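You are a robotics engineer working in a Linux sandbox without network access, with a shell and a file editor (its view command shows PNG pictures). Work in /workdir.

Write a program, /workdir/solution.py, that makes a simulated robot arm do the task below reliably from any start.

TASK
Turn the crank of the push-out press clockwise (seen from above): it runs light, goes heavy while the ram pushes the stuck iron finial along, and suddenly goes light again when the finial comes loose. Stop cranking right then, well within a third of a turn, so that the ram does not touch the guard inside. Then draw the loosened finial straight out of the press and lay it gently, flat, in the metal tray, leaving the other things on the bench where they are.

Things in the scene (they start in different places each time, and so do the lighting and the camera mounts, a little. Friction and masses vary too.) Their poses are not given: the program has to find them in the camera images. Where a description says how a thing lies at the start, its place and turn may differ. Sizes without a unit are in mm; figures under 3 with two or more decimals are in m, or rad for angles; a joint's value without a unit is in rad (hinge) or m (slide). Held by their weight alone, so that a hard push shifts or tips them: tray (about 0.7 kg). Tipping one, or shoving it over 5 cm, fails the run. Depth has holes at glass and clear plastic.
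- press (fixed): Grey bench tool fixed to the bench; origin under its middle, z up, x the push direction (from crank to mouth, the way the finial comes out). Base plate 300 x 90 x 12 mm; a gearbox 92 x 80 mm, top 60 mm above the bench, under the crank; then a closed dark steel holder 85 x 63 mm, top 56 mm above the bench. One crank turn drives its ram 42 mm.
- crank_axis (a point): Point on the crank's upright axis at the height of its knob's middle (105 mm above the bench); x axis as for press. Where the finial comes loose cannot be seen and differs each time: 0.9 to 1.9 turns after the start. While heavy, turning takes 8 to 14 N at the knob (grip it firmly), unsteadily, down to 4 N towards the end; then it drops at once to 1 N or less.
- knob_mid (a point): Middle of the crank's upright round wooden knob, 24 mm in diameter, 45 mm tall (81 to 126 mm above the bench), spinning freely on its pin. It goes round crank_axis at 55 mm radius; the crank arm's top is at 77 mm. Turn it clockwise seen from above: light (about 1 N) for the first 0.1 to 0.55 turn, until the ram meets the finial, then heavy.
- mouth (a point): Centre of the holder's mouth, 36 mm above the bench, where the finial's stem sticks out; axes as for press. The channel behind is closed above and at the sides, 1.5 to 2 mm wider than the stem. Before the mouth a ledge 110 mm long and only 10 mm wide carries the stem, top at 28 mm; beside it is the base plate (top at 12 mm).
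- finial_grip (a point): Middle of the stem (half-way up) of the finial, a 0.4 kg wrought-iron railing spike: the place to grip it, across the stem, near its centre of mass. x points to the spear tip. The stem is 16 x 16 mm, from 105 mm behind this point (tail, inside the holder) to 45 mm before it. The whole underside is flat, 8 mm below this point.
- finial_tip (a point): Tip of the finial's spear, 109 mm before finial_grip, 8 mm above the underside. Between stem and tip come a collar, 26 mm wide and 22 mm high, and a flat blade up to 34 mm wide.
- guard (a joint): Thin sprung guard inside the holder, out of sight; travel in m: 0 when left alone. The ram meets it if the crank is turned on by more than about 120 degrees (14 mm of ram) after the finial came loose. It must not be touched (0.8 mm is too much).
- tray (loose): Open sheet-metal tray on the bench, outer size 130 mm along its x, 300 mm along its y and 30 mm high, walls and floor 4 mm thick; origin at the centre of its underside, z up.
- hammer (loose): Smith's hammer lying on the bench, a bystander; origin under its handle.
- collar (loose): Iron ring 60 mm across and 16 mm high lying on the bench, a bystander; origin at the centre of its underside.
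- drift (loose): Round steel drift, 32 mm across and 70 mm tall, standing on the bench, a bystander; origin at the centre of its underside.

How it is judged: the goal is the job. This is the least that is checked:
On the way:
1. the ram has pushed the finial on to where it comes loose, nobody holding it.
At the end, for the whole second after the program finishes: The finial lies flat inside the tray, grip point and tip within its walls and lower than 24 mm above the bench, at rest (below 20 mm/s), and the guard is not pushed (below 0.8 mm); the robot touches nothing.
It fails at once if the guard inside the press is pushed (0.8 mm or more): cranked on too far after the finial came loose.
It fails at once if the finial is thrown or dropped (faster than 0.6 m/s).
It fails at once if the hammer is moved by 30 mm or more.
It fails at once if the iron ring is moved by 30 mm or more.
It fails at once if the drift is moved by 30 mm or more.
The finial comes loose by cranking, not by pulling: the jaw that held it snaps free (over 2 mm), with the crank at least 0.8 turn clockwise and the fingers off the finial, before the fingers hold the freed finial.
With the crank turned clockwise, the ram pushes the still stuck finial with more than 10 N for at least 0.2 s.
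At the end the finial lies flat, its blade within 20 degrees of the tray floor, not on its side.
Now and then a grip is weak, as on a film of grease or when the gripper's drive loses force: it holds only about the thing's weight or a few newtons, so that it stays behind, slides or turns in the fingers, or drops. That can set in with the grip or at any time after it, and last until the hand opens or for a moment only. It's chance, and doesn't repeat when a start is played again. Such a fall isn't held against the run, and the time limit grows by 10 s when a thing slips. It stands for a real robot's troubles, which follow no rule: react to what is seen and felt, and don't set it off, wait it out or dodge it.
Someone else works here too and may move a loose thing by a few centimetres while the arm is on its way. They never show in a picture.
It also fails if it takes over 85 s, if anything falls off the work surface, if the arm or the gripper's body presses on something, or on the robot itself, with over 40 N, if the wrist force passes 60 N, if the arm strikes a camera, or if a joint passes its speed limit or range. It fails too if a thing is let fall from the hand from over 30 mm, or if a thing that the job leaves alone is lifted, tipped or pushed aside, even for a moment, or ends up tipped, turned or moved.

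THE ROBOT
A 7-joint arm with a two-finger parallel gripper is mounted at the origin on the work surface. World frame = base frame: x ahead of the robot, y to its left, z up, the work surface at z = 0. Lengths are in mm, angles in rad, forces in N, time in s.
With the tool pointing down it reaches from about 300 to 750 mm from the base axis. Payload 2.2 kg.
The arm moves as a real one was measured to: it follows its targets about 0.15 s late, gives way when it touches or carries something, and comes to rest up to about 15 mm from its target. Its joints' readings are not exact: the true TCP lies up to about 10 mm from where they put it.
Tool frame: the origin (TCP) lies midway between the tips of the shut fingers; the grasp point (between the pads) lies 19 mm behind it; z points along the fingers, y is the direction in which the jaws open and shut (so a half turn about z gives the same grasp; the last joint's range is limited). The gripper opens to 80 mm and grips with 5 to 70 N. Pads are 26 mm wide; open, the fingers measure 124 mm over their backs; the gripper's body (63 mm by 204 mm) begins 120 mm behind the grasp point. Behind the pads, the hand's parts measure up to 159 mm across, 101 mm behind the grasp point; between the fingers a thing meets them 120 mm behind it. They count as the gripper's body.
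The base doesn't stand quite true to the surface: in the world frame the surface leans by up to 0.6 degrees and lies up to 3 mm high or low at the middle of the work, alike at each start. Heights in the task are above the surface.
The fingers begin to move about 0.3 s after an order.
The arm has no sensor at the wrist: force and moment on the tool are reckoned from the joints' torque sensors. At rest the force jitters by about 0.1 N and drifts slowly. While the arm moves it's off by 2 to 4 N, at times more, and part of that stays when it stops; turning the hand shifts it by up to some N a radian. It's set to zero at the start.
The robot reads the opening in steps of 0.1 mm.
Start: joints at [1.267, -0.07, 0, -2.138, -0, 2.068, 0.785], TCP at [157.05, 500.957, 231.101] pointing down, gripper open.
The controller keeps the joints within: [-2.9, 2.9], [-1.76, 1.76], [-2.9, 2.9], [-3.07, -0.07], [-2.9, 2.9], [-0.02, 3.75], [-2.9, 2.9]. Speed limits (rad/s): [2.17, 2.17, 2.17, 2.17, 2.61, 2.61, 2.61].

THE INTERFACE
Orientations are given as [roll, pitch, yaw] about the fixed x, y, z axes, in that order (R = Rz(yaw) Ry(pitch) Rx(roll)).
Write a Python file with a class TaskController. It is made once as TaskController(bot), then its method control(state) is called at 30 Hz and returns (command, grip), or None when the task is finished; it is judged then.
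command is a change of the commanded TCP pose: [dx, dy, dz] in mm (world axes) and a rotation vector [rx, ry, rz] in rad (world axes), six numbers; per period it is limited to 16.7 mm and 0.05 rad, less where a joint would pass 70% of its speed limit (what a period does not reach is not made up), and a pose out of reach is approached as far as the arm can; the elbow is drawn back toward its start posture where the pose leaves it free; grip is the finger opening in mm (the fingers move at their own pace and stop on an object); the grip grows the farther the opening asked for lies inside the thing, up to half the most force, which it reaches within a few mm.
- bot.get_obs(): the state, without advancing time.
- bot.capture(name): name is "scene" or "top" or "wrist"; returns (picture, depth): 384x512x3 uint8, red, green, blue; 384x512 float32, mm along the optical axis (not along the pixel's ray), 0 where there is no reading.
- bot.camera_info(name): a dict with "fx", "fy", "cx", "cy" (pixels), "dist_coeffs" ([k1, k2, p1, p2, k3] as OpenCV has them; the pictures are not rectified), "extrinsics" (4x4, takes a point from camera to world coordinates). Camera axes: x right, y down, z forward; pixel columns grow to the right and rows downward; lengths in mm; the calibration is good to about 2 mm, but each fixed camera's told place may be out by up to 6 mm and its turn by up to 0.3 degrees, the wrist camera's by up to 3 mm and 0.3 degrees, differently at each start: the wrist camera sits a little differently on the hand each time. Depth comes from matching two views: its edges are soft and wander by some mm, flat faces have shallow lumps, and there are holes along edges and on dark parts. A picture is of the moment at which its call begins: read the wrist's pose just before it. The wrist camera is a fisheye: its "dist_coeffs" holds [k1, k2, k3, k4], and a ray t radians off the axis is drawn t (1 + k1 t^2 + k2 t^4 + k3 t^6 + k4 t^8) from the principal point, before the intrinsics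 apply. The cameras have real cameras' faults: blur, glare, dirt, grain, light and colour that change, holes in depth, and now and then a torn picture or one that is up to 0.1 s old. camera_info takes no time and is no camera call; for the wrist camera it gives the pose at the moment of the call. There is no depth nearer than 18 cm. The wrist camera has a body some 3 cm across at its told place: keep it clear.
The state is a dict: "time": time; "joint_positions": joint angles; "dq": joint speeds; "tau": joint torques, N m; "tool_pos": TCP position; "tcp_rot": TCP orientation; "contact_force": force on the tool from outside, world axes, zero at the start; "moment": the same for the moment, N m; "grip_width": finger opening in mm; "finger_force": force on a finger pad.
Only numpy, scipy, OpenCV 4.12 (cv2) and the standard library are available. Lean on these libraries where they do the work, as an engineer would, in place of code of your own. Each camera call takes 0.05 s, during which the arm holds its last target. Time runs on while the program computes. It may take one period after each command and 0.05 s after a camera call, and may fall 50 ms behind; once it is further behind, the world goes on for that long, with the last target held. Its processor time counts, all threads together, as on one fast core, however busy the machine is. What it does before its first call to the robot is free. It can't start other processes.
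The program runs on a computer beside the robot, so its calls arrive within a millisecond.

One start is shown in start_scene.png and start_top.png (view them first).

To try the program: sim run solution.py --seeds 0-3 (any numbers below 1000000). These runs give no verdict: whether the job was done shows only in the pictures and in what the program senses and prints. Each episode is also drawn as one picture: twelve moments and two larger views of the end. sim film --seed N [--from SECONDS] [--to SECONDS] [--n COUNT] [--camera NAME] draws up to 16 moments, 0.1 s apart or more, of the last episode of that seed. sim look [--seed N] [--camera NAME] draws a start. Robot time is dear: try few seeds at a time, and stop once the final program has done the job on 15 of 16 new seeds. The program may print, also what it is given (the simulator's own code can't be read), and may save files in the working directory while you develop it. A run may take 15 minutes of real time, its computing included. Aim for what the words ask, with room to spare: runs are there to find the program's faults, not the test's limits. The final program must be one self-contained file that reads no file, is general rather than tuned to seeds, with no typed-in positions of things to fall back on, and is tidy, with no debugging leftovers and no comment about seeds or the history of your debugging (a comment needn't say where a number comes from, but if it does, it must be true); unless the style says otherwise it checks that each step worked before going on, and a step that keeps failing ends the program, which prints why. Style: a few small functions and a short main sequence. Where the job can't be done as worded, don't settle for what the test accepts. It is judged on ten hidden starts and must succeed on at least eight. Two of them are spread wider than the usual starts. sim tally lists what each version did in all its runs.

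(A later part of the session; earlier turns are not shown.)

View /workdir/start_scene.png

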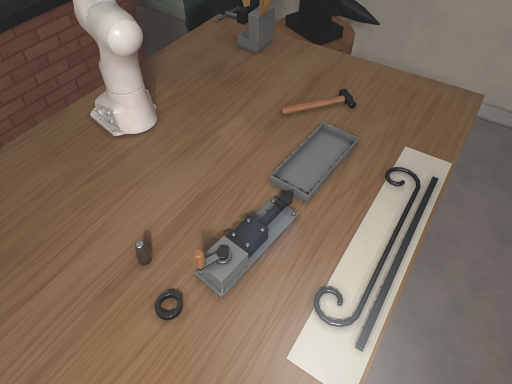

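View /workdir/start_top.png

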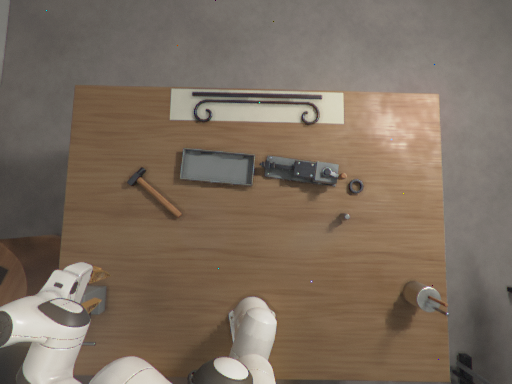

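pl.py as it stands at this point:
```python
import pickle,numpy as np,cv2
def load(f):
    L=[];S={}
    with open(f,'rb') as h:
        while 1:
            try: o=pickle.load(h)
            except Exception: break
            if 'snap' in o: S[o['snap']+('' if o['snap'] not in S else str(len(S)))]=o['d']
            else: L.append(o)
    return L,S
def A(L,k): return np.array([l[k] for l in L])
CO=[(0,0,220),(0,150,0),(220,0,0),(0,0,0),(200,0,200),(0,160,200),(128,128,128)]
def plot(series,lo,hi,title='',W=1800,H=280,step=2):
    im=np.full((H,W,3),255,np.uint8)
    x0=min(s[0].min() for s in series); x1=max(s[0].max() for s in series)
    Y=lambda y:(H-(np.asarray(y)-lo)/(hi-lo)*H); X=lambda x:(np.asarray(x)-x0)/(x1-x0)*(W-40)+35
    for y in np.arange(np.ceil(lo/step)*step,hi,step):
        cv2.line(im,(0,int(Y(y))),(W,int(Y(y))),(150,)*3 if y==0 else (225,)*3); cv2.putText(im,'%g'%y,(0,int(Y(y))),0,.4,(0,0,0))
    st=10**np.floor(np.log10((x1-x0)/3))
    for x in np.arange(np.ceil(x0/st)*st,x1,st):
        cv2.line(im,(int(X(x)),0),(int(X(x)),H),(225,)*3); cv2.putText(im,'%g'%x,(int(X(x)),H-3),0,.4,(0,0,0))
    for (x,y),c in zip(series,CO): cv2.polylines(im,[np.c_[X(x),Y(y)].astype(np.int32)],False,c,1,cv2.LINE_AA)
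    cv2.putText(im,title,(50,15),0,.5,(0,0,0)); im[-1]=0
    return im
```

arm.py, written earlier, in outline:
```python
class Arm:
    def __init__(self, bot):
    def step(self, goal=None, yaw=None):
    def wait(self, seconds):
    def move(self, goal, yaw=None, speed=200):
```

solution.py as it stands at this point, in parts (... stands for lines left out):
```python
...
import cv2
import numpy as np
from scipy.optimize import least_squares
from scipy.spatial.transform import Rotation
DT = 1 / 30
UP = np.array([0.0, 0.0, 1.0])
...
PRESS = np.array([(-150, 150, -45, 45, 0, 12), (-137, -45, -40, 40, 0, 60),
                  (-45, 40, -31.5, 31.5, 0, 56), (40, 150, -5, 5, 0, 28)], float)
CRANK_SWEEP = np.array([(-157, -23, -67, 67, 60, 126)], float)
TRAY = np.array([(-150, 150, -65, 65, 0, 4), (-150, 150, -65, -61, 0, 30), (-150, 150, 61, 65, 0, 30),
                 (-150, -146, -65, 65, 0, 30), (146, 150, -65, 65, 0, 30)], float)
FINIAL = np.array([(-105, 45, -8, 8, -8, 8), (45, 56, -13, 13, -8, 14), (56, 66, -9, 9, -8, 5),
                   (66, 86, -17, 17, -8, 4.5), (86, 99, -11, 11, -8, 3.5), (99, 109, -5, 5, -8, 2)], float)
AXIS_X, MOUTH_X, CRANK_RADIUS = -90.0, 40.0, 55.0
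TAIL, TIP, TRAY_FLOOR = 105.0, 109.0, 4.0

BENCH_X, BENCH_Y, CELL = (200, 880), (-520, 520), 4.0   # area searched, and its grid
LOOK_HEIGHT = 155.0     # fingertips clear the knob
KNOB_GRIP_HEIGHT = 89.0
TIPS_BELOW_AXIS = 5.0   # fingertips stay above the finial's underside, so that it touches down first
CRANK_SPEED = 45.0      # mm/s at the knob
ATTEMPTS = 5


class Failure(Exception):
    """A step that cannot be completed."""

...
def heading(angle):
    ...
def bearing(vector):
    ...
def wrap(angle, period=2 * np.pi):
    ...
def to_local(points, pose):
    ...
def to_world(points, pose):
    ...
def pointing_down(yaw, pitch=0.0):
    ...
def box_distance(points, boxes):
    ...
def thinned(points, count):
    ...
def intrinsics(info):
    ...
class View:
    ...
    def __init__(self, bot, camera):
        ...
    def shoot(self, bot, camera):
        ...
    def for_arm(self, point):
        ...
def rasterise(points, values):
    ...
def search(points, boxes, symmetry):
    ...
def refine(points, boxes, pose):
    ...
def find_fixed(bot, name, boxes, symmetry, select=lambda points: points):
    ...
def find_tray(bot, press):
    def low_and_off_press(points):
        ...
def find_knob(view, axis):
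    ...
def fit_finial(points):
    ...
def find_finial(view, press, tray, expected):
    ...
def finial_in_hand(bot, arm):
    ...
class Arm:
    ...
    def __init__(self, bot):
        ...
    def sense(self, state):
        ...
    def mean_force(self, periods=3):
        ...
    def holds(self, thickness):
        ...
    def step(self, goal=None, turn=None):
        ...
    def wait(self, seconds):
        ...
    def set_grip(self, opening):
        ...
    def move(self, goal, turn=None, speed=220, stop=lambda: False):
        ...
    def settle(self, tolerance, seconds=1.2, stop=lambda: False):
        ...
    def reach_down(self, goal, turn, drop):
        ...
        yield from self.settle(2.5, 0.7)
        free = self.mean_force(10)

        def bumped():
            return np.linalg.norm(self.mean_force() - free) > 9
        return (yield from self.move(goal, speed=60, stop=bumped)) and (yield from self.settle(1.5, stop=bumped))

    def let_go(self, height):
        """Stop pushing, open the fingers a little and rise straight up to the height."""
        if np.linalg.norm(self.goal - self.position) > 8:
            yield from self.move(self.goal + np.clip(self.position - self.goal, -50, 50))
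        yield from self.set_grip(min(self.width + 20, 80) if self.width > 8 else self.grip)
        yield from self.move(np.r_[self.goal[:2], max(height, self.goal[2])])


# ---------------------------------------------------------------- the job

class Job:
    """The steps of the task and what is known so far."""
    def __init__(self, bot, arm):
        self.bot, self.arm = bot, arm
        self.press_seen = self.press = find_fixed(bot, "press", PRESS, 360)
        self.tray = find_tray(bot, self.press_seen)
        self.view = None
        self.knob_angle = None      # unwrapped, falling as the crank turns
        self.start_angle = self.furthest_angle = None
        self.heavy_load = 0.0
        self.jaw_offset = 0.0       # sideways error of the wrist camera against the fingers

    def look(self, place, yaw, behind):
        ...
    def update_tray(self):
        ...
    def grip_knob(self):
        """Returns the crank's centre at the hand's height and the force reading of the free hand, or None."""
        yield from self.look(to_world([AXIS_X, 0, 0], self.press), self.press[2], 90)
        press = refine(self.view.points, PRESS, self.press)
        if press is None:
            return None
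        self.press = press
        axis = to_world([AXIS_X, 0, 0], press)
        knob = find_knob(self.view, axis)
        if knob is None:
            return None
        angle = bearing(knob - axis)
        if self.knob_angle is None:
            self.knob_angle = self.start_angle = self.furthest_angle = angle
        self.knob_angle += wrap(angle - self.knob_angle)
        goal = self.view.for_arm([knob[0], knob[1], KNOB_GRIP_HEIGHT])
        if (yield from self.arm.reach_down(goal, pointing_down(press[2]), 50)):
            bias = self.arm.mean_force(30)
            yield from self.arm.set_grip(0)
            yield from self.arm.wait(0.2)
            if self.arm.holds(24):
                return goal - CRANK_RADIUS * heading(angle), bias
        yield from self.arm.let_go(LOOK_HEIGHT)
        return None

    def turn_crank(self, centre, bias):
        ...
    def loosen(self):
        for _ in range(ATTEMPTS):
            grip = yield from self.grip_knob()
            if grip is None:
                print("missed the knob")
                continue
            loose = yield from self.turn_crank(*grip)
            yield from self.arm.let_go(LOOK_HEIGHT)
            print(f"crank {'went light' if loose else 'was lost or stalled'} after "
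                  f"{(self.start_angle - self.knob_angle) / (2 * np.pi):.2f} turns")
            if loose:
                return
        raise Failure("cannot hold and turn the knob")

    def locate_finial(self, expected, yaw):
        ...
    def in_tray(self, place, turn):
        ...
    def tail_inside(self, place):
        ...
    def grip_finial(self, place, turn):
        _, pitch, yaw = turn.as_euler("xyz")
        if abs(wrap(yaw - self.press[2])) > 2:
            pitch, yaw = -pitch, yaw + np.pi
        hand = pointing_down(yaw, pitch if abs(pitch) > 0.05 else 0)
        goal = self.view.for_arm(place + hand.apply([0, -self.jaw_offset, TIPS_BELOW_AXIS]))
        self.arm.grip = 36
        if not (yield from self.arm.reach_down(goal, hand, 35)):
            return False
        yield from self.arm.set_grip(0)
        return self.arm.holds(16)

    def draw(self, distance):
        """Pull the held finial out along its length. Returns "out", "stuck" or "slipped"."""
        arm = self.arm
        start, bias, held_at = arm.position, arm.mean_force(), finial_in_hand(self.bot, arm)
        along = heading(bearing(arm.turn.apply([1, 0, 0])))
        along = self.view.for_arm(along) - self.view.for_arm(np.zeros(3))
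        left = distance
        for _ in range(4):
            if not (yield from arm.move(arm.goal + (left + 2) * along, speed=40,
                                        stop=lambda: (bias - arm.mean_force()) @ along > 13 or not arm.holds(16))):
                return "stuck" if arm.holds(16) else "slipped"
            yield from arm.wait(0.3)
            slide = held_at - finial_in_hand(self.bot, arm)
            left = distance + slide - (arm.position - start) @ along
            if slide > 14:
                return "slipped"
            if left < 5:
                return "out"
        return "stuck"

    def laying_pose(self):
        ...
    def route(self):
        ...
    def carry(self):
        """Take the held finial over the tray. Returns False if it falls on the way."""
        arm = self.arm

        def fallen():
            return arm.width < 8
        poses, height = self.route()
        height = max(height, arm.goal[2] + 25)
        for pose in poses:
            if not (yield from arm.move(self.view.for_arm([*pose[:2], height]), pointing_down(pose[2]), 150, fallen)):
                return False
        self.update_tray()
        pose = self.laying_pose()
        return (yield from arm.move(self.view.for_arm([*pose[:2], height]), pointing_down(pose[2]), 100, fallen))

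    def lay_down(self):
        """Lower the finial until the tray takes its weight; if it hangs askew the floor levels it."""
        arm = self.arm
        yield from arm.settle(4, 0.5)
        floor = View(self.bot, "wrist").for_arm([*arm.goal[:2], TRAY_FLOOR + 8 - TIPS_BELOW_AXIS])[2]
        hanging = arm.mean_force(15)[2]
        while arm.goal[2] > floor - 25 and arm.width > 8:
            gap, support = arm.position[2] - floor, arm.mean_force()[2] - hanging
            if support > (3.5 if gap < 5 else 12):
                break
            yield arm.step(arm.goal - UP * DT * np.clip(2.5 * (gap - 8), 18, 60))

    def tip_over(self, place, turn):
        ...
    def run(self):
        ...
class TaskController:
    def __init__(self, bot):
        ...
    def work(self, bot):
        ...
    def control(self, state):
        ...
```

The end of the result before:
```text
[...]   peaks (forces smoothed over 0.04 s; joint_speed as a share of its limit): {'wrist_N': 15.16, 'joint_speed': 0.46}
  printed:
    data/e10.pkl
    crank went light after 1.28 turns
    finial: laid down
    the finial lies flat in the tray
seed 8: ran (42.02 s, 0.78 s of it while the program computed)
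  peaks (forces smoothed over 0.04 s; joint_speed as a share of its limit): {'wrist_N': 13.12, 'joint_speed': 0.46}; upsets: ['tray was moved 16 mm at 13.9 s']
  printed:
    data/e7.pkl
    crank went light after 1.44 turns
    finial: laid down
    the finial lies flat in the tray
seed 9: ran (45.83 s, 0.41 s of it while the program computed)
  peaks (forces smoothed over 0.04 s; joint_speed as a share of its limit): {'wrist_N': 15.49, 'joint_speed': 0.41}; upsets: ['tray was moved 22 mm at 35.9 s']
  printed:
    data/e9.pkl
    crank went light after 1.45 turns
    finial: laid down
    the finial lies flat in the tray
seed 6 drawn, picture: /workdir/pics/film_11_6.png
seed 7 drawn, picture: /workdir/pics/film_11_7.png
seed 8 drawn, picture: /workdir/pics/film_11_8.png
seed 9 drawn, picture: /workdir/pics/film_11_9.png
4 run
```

```bash
cd /workdir; cat > a4.py <<'E'
import sys
from pl import *
from scipy.optimize import least_squares
ims=[];pics=[]
for f in sys.argv[1:]:
    L,S=load(f'data/{f}.pkl'); t=A(L,'time'); W=A(L,'grip_width'); P=A(L,'tool_pos'); F=A(L,'contact_force')
    k=(W>18)&(W<23)&(A(L,'finger_force')>10)&(P[:,2]>75)
    c=least_squares(lambda c:np.linalg.norm(P[k,:2]-c,axis=1)-55,P[k,:2].mean(0),loss='soft_l1').x
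    th=np.unwrap(np.arctan2(*(P[k,:2]-c).T[::-1])); x=np.degrees(th[0]-th); ld=(F[k,:2]*np.c_[-np.sin(th),np.cos(th)]).sum(1)
    sm=np.convolve(ld,np.ones(5)/5,'same'); lv=np.median(ld[-90:-40]); j=np.where(sm>0.8*lv)[0][-1]
    m=t>t[k][-1]+1; vz=np.gradient(P[:,2],t)
    print(f,'end level %.1f overshoot %.0f deg, total %.0f'%(lv,x.max()-x[j],x.max()),'peak F after crank %.1f'%np.linalg.norm(F[m],axis=1).max(),'min z %.1f'%P[:,2].min())
    ims.append(np.hstack([plot([(x,ld)],-3,17,f,W=600,H=170),plot([(t[m],F[m,i]) for i in range(3)]+[(t[m],P[m,2]/20),(t[m],W[m]/10)],-8,10,W=1200,H=170),cv2.resize([s for n,s in S.items() if 'wrist' in n][-1][0][:230,140:370,::-1],(170,170))]))
cv2.imwrite('m.png',np.vstack(ims))
E
python3 a4.py e8 e10 e7 e9
```

View /workdir/m.png

View /workdir/pics/film_11_9.png

```text
e8 end level 11.6 overshoot 26 deg, total 400 peak F after crank 8.5 min z 16.1
e10 end level 11.5 overshoot 25 deg, total 472 peak F after crank 4.9 min z 13.7
e7 end level 10.0 overshoot 27 deg, total 533 peak F after crank 5.2 min z 12.4
e9 end level 12.4 overshoot 24 deg, total 538 peak F after crank 8.0 min z 16.6
```

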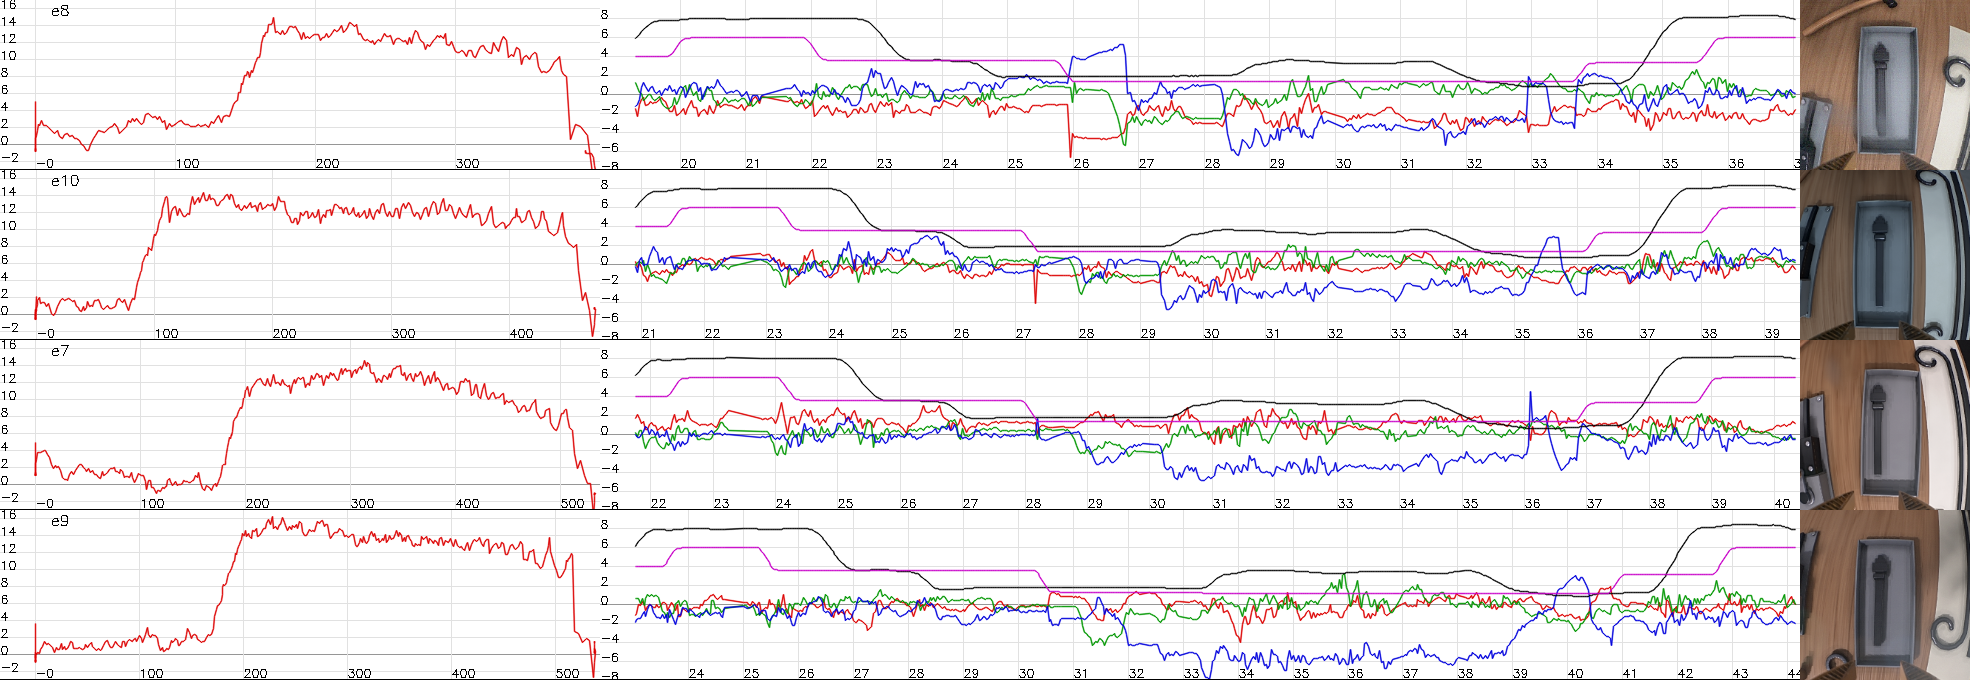

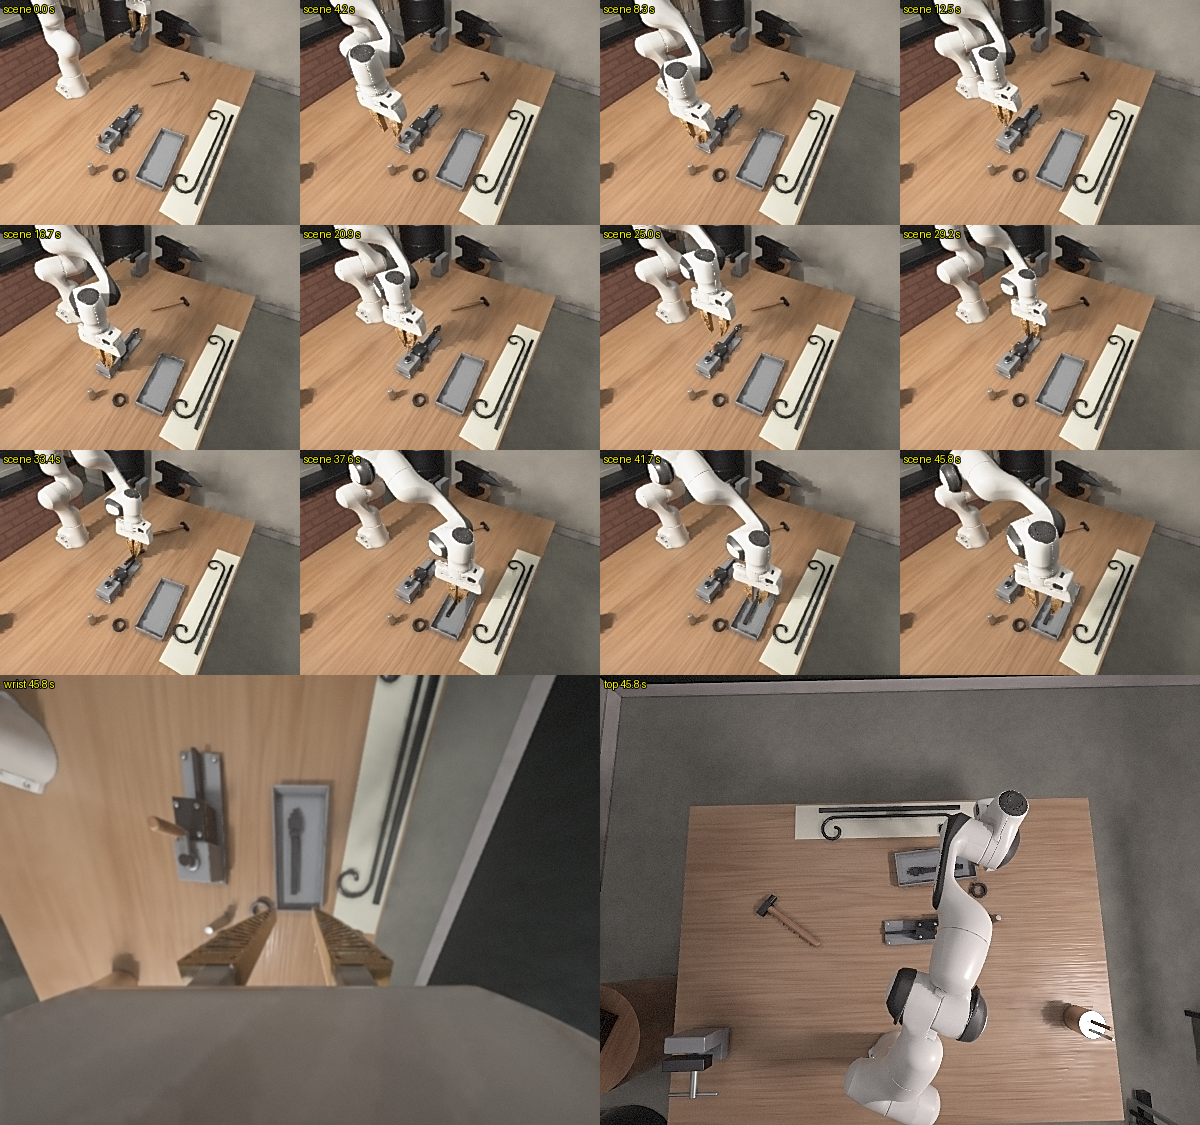

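```bash
cd /workdir; cat > t5.py <<'E'
exec(open('t3.py').read().split("for f in")[0])
out=[]
for f in ['e4','e6','e5','e8','e10','e7','e9']:
    L,S=load(f'data/{f}.pkl'); D=[d for n,d in S.items() if 'wrist' in n]
    W=A(L,'grip_width'); k=(W>8)&(W<15)&(A(L,'finger_force')>30); P=A(L,'tool_pos')
    res=[]; img=np.zeros((300,900,3),np.uint8)
    for i in (0,1,2,3):
        v=View.__new__(View); Q=v.shoot(Bot(D[i]),'wrist'); o=D[i][3]
        T=Rotation.from_euler('xyz',o['tcp_rot']).inv().apply(Q-o['tool_pos']); w=o['grip_width']/2
        T=T[(abs(T[:,0])<20)&(abs(T[:,2]+3)<14)&(abs(abs(T[:,1])-w)<12)]
        for sg in (-1,1):
            U=T[T[:,1]*sg>0]
            if len(U)>5: res.append((sg,len(U),np.percentile(U[:,2],90).round(1),(np.median(U[:,1])-sg*w).round(1),np.percentile(U[:,0],90).round(1)))
            for u in U:
                c=(0,255,255) if sg<0 else (255,100,0)
                cv2.circle(img,(int(200+u[0]*10),int(180+u[2]*10)),1,c,-1); cv2.circle(img,(int(650+(u[1]-sg*w)*10),int(180+u[2]*10)),1,c,-1)
    cv2.line(img,(0,180),(900,180),(99,99,99)); cv2.line(img,(650,0),(650,300),(99,99,99)); cv2.line(img,(200,0),(200,300),(99,99,99)); cv2.putText(img,f,(5,20),0,.6,(255,255,255)); out.append(img)
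    v=View(Bot(D[2],D[3]),'wrist'); j=np.where(k)[0][3]; zg=P[j,2]-v.for_arm([*P[j,:2],0])[2]
    v=View(Bot(D[-1],D[-2]),'wrist'); j=np.argmin(P[:,2]); zl=P[j,2]-v.for_arm([*P[j,:2],0])[2]
    print(f,'width',np.median(W[k]).round(1),'grip h %.1f lay h %.1f'%(zg,zl),[tuple(map(float,r)) for r in res[:4]])
out.append(out[0]*0); cv2.imwrite('m.png',np.vstack([np.hstack(out[i:i+2]) for i in range(0,8,2)]))
E
python3 t5.py; sim film --seed 9 --from 30 --to 41 --n 12 --camera wrist
```

View /workdir/m.png

```text
e4 width 13.7 grip h 30.1 lay h 5.3 [(-1.0, 91.0, -1.8, 0.1, 12.5), (1.0, 24.0, -0.3, 3.7, 12.7), (-1.0, 86.0, -2.8, -0.2, 11.9), (1.0, 27.0, -2.6, 3.4, 12.7)]
e6 width 13.9 grip h 30.9 lay h 6.9 [(-1.0, 123.0, -0.4, 0.5, 12.9), (1.0, 33.0, 6.1, 3.5, 13.5), (-1.0, 124.0, -1.6, 0.3, 13.0), (1.0, 35.0, -0.8, 2.9, 13.7)]
e5 width 13.7 grip h 28.7 lay h 6.8 [(-1.0, 107.0, -0.6, 1.1, 14.9), (1.0, 29.0, 3.8, 3.7, 14.9), (-1.0, 110.0, -0.4, 0.8, 14.9), (1.0, 22.0, -1.4, 2.5, 15.2)]
e8 width 13.5 grip h 32.2 lay h 8.6 [(-1.0, 71.0, -3.7, 1.0, 12.1), (1.0, 20.0, -2.3, 3.7, 12.8), (-1.0, 74.0, -1.6, 0.9, 12.3), (1.0, 19.0, -8.4, 3.8, 12.8)]
e10 width 13.6 grip h 32.0 lay h 8.6 [(-1.0, 79.0, 0.8, -1.0, 12.5), (1.0, 19.0, -3.3, 2.4, 12.5), (-1.0, 75.0, -2.6, -0.6, 12.3), (1.0, 19.0, 5.7, 2.7, 12.3)]
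e7 width 13.7 grip h 31.2 lay h 7.3 [(-1.0, 71.0, -3.1, -1.0, 11.9), (1.0, 22.0, 0.4, 2.5, 12.2), (-1.0, 78.0, -3.1, -1.1, 11.9), (1.0, 24.0, -4.8, 2.5, 12.2)]
e9 width 11.8 grip h 30.8 lay h 11.9 [(-1.0, 73.0, -0.7, 0.9, 13.0), (1.0, 20.0, -6.6, 4.1, 13.2), (-1.0, 79.0, -1.6, 1.1, 12.8), (1.0, 19.0, -0.4, 3.9, 13.3)]
picture: /workdir/pics/part_0_9.png
```

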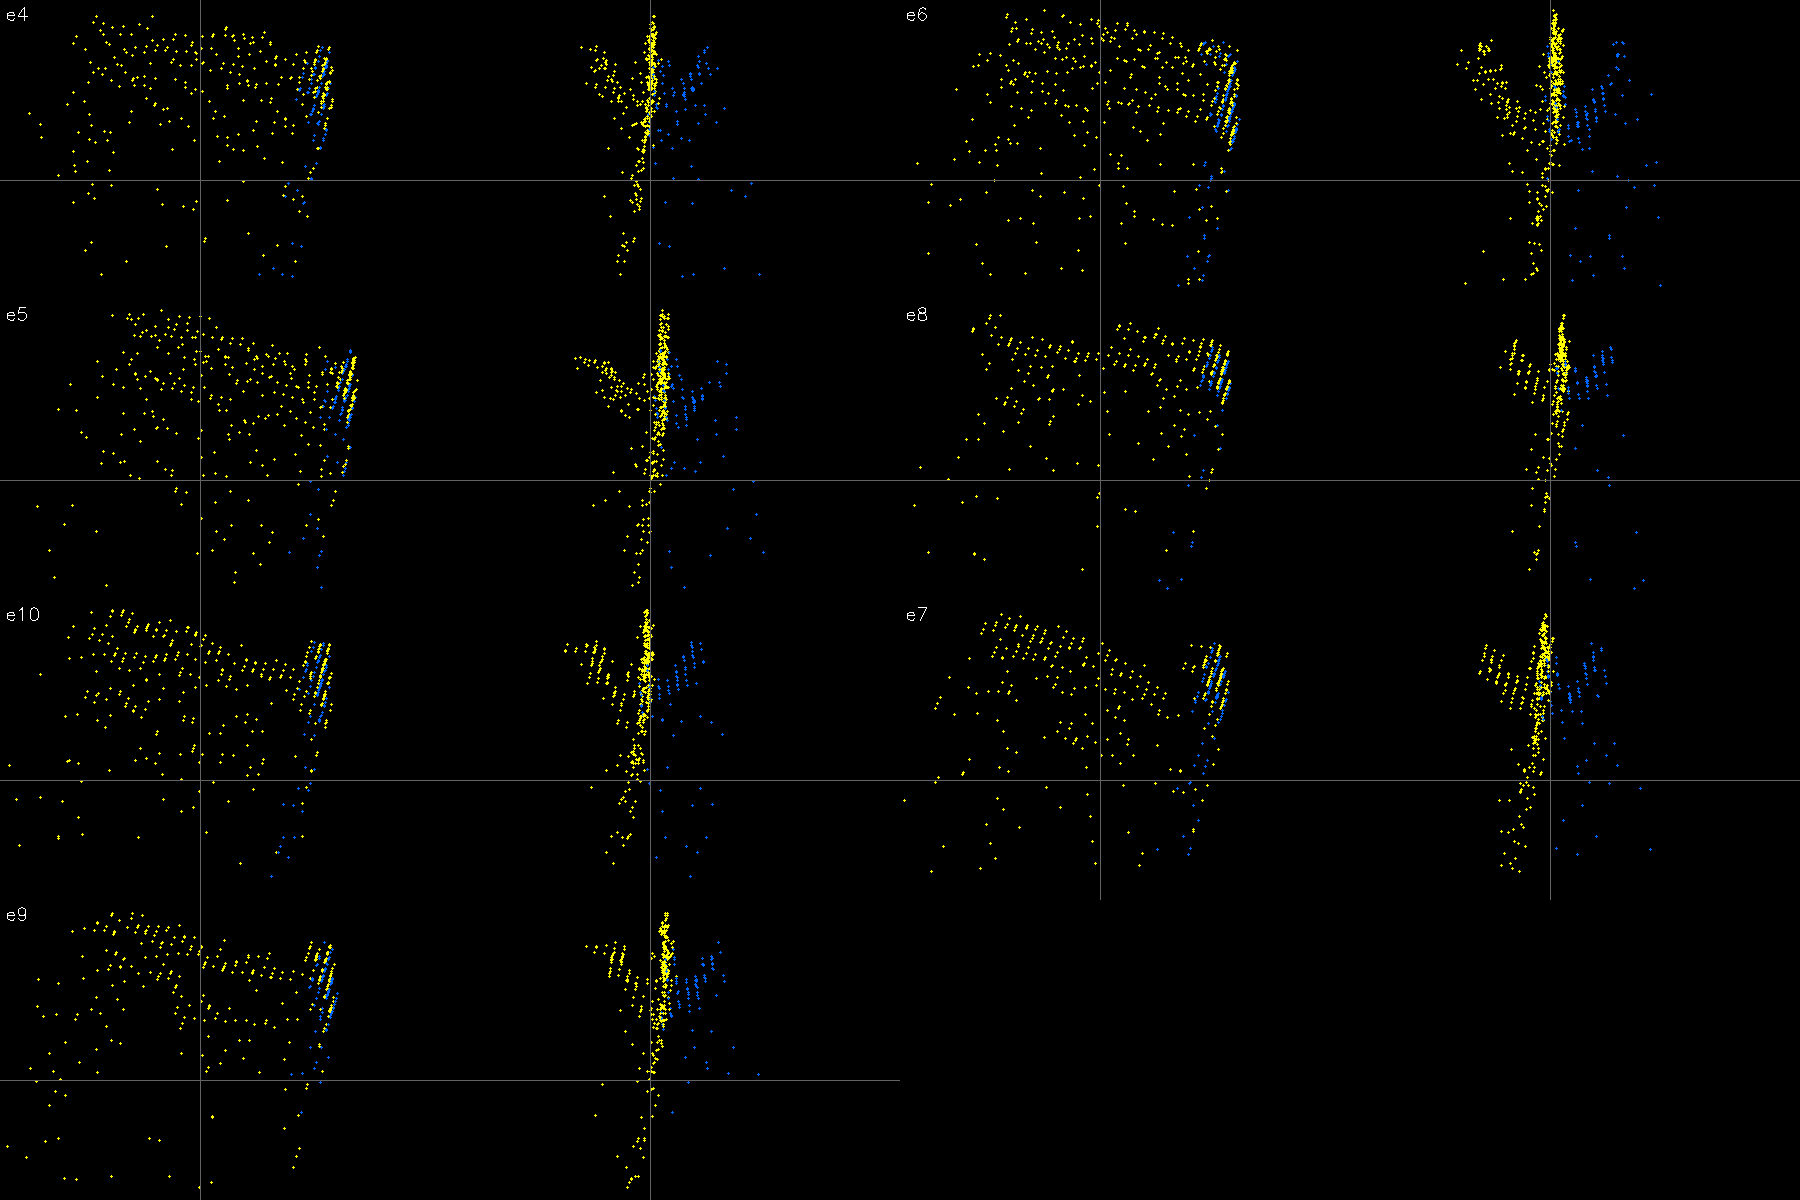

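View /workdir/pics/part_0_9.png

```bash
cd /workdir; python3 - <<'E'
from pl import *
np.set_printoptions(precision=3,suppress=True)
L,S=load('data/e9.pkl')
for l in L:
    if (30.2<l['time']<32 or 38.5<l['time']<41) and round(l['time']*30)%3==0: print(round(l['time'],2),l['tool_pos'].round(1),l['goal'].round(1),l['tcp_rot'],l['contact_force'].round(1),l['moment'].round(2),l['grip_width'])
D=[d for n,d in S.items() if 'wrist' in n]
cv2.imwrite('m.png',np.hstack([cv2.resize((255*(d[0][60:300,190:300,::-1]/255.)**.6).astype(np.uint8),None,fx=3,fy=3,interpolation=cv2.INTER_CUBIC) for d in (D[4],D[7],D[-3])]))
E
```

View /workdir/m.png

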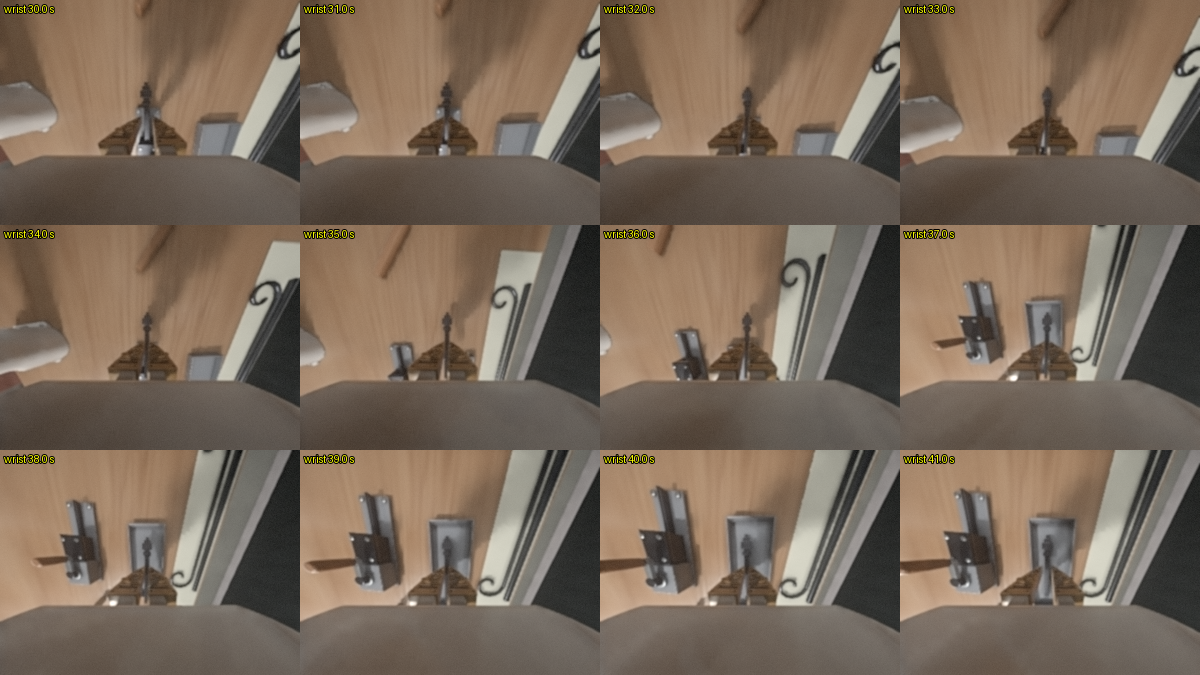

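```text
30.29 [429.  -11.7  35.8] [428.3 -11.5  35.8] [3.136 0.002 1.612] [-0.2 -0.1 -0.8] [-0.   -0.07 -0.01] 36.036
30.39 [429.  -11.7  35.8] [428.3 -11.5  35.8] [3.136 0.002 1.611] [-0.1 -0.1 -0.8] [-0.   -0.07 -0.01] 29.862
30.49 [429.  -11.7  35.8] [428.3 -11.5  35.8] [3.136 0.002 1.612] [-0.2 -0.1 -0.9] [-0.   -0.06 -0.01] 20.285999999999998
30.59 [428.4 -11.7  35.7] [428.3 -11.5  35.8] [3.138 0.002 1.611] [ 1.1 -0.3 -1.6] [ 0.02 -0.45  0.01] 13.608
30.69 [428.4 -11.7  35.7] [428.3 -11.5  35.8] [3.138 0.002 1.611] [ 1.1 -0.3 -2.1] [ 0.   -0.41  0.02] 13.608
30.79 [428.4 -11.7  35.7] [428.3 -11.4  35.8] [3.138 0.002 1.611] [ 0.8 -0.2 -1.5] [-0.02 -0.28  0.03] 12.474
31.01 [428.4 -11.7  35.7] [428.2 -10.5  35.7] [3.138 0.002 1.611] [ 0.8 -0.3 -1.5] [-0.02 -0.26  0.02] 12.474
31.11 [428.4 -11.7  35.7] [428.1  -7.5  35.7] [3.138 0.002 1.611] [ 0.8 -0.9 -1.5] [-0.22 -0.26  0.01] 12.474
31.21 [428.4 -11.6  35.7] [427.9  -2.9  35.7] [3.137 0.002 1.612] [ 0.6 -3.  -1.6] [-0.88 -0.25  0.  ] 12.474
31.31 [428.4 -10.6  35.7] [427.7   2.8  35.6] [3.138 0.002 1.613] [-0.3 -3.5 -1.1] [-1.06 -0.09 -0.03] 12.474
31.41 [428.5  -7.   35.7] [427.4   9.1  35.6] [3.137 0.002 1.614] [-1.2 -4.  -0.4] [-1.09 -0.11 -0.06] 12.474
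31.51 [428.4  -1.1  35.8] [427.2  15.2  35.5] [3.138 0.002 1.615] [-1.7 -3.8  0.2] [-1.07 -0.11 -0.1 ] 12.474
31.61 [428.2   5.7  35.8] [427.   20.6  35.4] [3.137 0.002 1.615] [-0.4 -3.9 -0.5] [-1.01 -0.13 -0.  ] 12.474
31.71 [428.   12.3  35.9] [426.8  24.7  35.4] [3.137 0.002 1.615] [-0.8 -3.3 -1.2] [-0.91 -0.2  -0.04] 12.474
31.81 [427.7  17.8  35.9] [426.7  27.   35.4] [3.137 0.002 1.616] [-0.9 -3.5 -1.3] [-0.78 -0.21 -0.02] 12.474
31.91 [427.5  21.9  35.8] [426.7  27.5  35.4] [3.137 0.002 1.616] [ 0.1 -2.1 -2.2] [-0.48 -0.28  0.01] 12.474
38.51 [ 676.6 -177.8   60.5] [ 685.1 -179.8   44.8] [-3.122 -0.     1.67 ] [ 0.2 -0.3 -5.4] [ 0.   -0.11  0.05] 11.844000000000001
38.61 [ 673.6 -176.9   55.2] [ 685.1 -179.8   38.8] [-3.114 -0.004  1.67 ] [-0.4  0.2 -4.9] [-0.06 -0.1  -0.01] 11.844000000000001
38.71 [ 672.6 -176.5   49.3] [ 685.1 -179.8   32.8] [-3.111 -0.005  1.67 ] [-0.6  0.2 -5.2] [-0.05 -0.18 -0.04] 11.844000000000001
38.81 [ 672.6 -176.6   42.9] [ 685.1 -179.8   27.1] [-3.111 -0.005  1.67 ] [-0.3  0.2 -4.9] [-0.08 -0.19 -0.02] 11.844000000000001
38.91 [ 672.8 -176.7   36.7] [ 685.1 -179.8   22.8] [-3.111 -0.005  1.67 ] [-0.1  0.7 -4.4] [-0.21 -0.13 -0.04] 11.844000000000001
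39.01 [ 673.1 -177.4   31.7] [ 685.1 -179.8   19.9] [-3.112 -0.005  1.671] [ 0.3  0.3 -3.8] [-0.26 -0.09  0.01] 11.844000000000001
39.11 [ 673.1 -178.2   28.7] [ 685.1 -179.8   18. ] [-3.112 -0.005  1.671] [ 0.5  0.3 -2.7] [-0.23 -0.02  0.04] 11.844000000000001
39.21 [ 673.3 -178.5   27.1] [ 685.1 -179.8   16.2] [-3.113 -0.005  1.671] [ 0.3 -0.4 -2.4] [-0.24 -0.02  0.05] 11.844000000000001
39.31 [ 673.4 -178.6   26.2] [ 685.1 -179.8   14.4] [-3.113 -0.005  1.671] [ 0.8 -1.  -1.9] [-0.27  0.02  0.12] 11.844000000000001
39.41 [ 673.5 -178.8   25.2] [ 685.1 -179.8   12.6] [-3.114 -0.005  1.671] [ 0.2 -1.  -1.4] [-0.32  0.02  0.07] 11.844000000000001
39.51 [ 673.5 -179.    23.7] [ 685.1 -179.8   10.8] [-3.114 -0.004  1.671] [-0.  -1.  -0.9] [-0.4   0.04  0.05] 11.844000000000001
39.61 [ 673.5 -179.3   21.9] [ 685.1 -179.8    9. ] [-3.114 -0.004  1.671] [-0.1 -1.4 -0.8] [-0.39  0.02  0.04] 11.844000000000001
39.71 [ 673.6 -179.5   20.3] [ 685.1 -179.8    7.2] [-3.115 -0.004  1.671] [-0.5 -1.8 -0.6] [-0.4   0.02  0.06] 11.844000000000001
39.81 [ 673.6 -179.7   19.2] [ 685.1 -179.8    5.4] [-3.115 -0.004  1.671] [-1.  -1.7  1.4] [-0.31  0.19  0.06] 11.844000000000001
39.91 [ 673.6 -179.7   19.1] [ 685.1 -179.8    3.6] [-3.115 -0.004  1.671] [-1.1 -1.7  1.6] [-0.31  0.19  0.03] 11.844000000000001
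40.01 [ 673.6 -179.7   18.8] [ 685.1 -179.8    1.8] [-3.115 -0.005  1.671] [-1.2 -1.7  2.4] [-0.35  0.23  0.06] 11.844000000000001
40.11 [ 673.6 -179.9   17.8] [ 683.4 -179.8    4.2] [-3.115 -0.004  1.671] [-1.3 -2.5  2.9] [-0.39  0.22  0.07] 11.844000000000001
40.21 [ 673.6 -180.3   16.7] [ 679.3 -179.8   10.2] [-3.115 -0.004  1.671] [-1.3 -2.4  2.5] [-0.32  0.16  0.05] 11.844000000000001
40.31 [ 673.7 -180.4   16.7] [ 675.3 -179.8   16.1] [-3.116 -0.005  1.671] [-1.6 -1.7  2.4] [-0.08  0.31  0.06] 11.844000000000001
40.41 [ 673.5 -180.1   18.5] [ 673.6 -179.8   18.5] [-3.117 -0.005  1.671] [-0.5 -0.7  0.8] [ 0.1  -0.05 -0.02] 11.844000000000001
40.51 [ 672.  -179.5   21.7] [ 673.6 -179.8   18.5] [-3.118 -0.006  1.671] [ 0.4 -0.9 -2.2] [-0.07 -0.34 -0.06] 11.844000000000001
40.61 [ 670.2 -179.3   23.4] [ 673.6 -179.8   18.5] [-3.119 -0.006  1.67 ] [ 1.7 -0.6 -2.5] [-0.1  -0.42 -0.07] 11.844000000000001
40.71 [ 669.7 -179.1   23.6] [ 673.6 -179.8   18.5] [-3.12  -0.006  1.67 ] [ 1.6 -0.8 -3.4] [-0.09 -0.5  -0.09] 11.844000000000001
40.81 [ 669.4 -179.1   22.9] [ 673.6 -179.8   18.5] [-3.12  -0.005  1.67 ] [ 1.2 -0.3 -4.3] [-0.12 -0.33  0.01] 15.498
40.91 [ 669.1 -178.5   23. ] [ 673.6 -179.8   18.5] [-3.12  -0.006  1.671] [ 0.5  0.  -2.1] [ 0.05 -0.14  0.05] 24.317999999999998
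```

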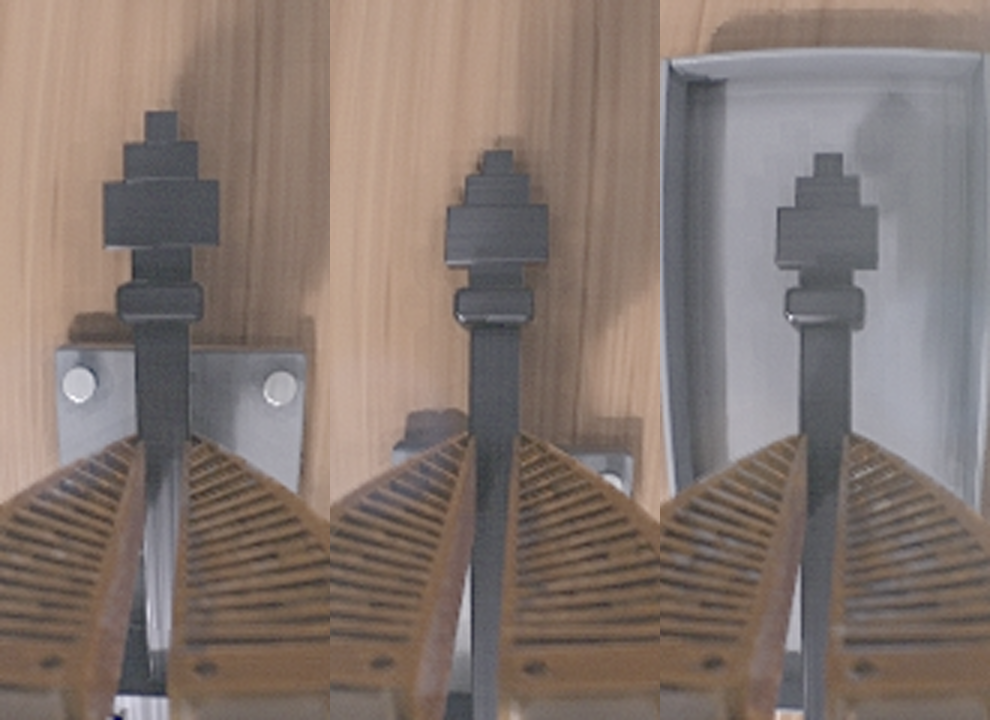

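```bash
cd /workdir; python3 - <<'E'
s=open('solution.py').read()
def rep(a,b):
    global s
    assert s.count(a)==1,a
    s=s.replace(a,b)
rep('''TIPS_BELOW_AXIS = 5.0   # fingertips stay above the finial's underside, so that it touches down first
''','''TIPS_BELOW_AXIS = 6.5   # fingertips stay above the finial's underside, so that it touches down first
BALANCE_X = 7.0         # the finial's centre of mass is about this far ahead of its grip point
''')
rep("hand.apply([0, -self.jaw_offset, TIPS_BELOW_AXIS]))","turn.apply([BALANCE_X, 0, 0])\n                                 + hand.apply([0, -self.jaw_offset, TIPS_BELOW_AXIS]))")
rep('''    def let_go(self, height):
        """Stop pushing, open the fingers a little and rise straight up to the height."""
        if np.linalg.norm(self.goal - self.position) > 8:
            yield from self.move(self.goal + np.clip(self.position - self.goal, -50, 50))
        yield from self.set_grip(min(self.width + 20, 80) if self.width > 8 else self.grip)
        yield from self.move(np.r_[self.goal[:2], max(height, self.goal[2])])
''','''    def let_go(self):
        """Stop pushing sideways, open the fingers a little and rise straight up."""
        if np.linalg.norm((self.goal - self.position)[:2]) > 15:
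            yield from self.move(np.r_[self.position[:2], self.goal[2]])
        if self.width > 8:
            yield from self.set_grip(min(self.width + 20, 80))
        yield from self.move(np.r_[self.goal[:2], LOOK_HEIGHT])
''')
s=s.replace("let_go(LOOK_HEIGHT)","let_go()")
rep("support > (3.5 if gap < 5 else 12)","support > (4 if gap < 7 else 12)")
rep("start, bias, held_at = arm.position, arm.mean_force(), finial_in_hand(self.bot, arm)","start, bias = arm.position, arm.mean_force()")
rep("slide = held_at - finial","slide = self.held_at - finial")
rep('''        yield from self.arm.set_grip(0)
        return self.arm.holds(16)''','''        yield from self.arm.set_grip(0)
        self.held_at = finial_in_hand(self.bot, self.arm)
        return self.arm.holds(16)''')
rep('''against the fingers
''','''against the fingers
        self.held_at = 0.0          # the finial's place in the hand when it was gripped
''')
rep('''        for pose in poses:
            if not (yield from arm.move(self.view.for_arm([*pose[:2], height]), pointing_down(pose[2]), 150, fallen)):
                return False
        self.update_tray()
        pose = self.laying_pose()
        return (yield from arm.move(self.view.for_arm([*pose[:2], height]), pointing_down(pose[2]), 100, fallen))
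''','''
        def go(pose):
            return arm.move(self.view.for_arm([*pose[:2], height]), pointing_down(pose[2]), 150, fallen)
        if not (yield from go(poses[0])):
            return False
        yield from arm.wait(0.2)
        if not fallen() and abs(finial_in_hand(self.bot, arm) - self.held_at) > 3:
            height += 30    # it has shifted in the fingers, so one end may hang low
            poses.insert(1, poses[0])
        for pose in poses[1:]:
            if not (yield from go(pose)):
                return False
        self.update_tray()
        return (yield from go(self.laying_pose()))
''')
open('solution.py','w').write(s)
E
cat > inject.py <<'E'

_Logged = TaskController
class TaskController(_Logged):
    """dev only: opens the hand on purpose to exercise the recoveries"""
    def __init__(s, bot):
        super().__init__(bot); s.k=0; s.f2=0; s.until=-1; s.done=set()
    def control(s, st):
        r=super().control(st)
        if r is None: return r
        w=st['grip_width']; z=st['tool_pos'][2]; t=st['time']
        if 18<w<23 and st['finger_force']>30: s.k+=1
        if 9<w<15 and st['finger_force']>30 and z>DROP_Z: s.f2+=1
        if s.k==KNOB_AT and 'k' not in s.done: s.done.add('k'); s.until=t+.5; print('INJECT knob',t)
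        if s.f2==DROP_AT and 'f' not in s.done: s.done.add('f'); s.until=t+.25; print('INJECT drop',t,st['tool_pos'])
        return (r[0],40) if t<s.until else r
E
# keep going as if the hand were still shut: a forced opening must look like a loss, not a wide hand
mk(){ (cat solution.py harness.py; echo "KNOB_AT,DROP_Z,DROP_AT=$1"; cat inject.py) > dev.py; }
mk 170,38,1; sim run dev.py --seeds 10; mk -1,55,35; sim run dev.py --seeds 11-12
```

```text
seed 10: ran (70.05 s, 0.8 s of it while the program computed)
  peaks (forces smoothed over 0.04 s; joint_speed as a share of its limit): {'wrist_N': 14.41, 'joint_speed': 0.44}
  printed:
    data/e11.pkl
    INJECT knob 14.5
    crank was lost or stalled after 0.66 turns
    crank went light after 1.73 turns
    INJECT drop 45.525 [490.52370574 -10.86487605  40.43041582]
    finial: dropped
    finial: laid down
    the finial lies flat in the tray
seed 10 drawn, picture: /workdir/pics/film_12_10.png
1 run
seed 11: ran (68.18 s, 1.87 s of it while the program computed)
  peaks (forces smoothed over 0.04 s; joint_speed as a share of its limit): {'wrist_N': 15.51, 'joint_speed': 0.4}
  printed:
    data/e12.pkl
    crank went light after 1.39 turns
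    INJECT drop 33.5 [640.33385893   0.9918868   67.91152999]
    finial: laid down
    finial: on its side
    finial: on its side
    finial: on its side
    the finial lies flat in the tray
seed 12: ran (55.98 s, 1.37 s of it while the program computed)
  peaks (forces smoothed over 0.04 s; joint_speed as a share of its limit): {'wrist_N': 16.65, 'joint_speed': 0.43}
  printed:
    data/e13.pkl
    crank went light after 1.56 turns
    INJECT drop 34.9667 [606.53902531  26.0225559   72.30112832]
    finial: dropped
    finial: laid down
    the finial lies flat in the tray
seed 11 drawn, picture: /workdir/pics/film_14_11.png
seed 12 drawn, picture: /workdir/pics/film_14_12.png
2 run
```

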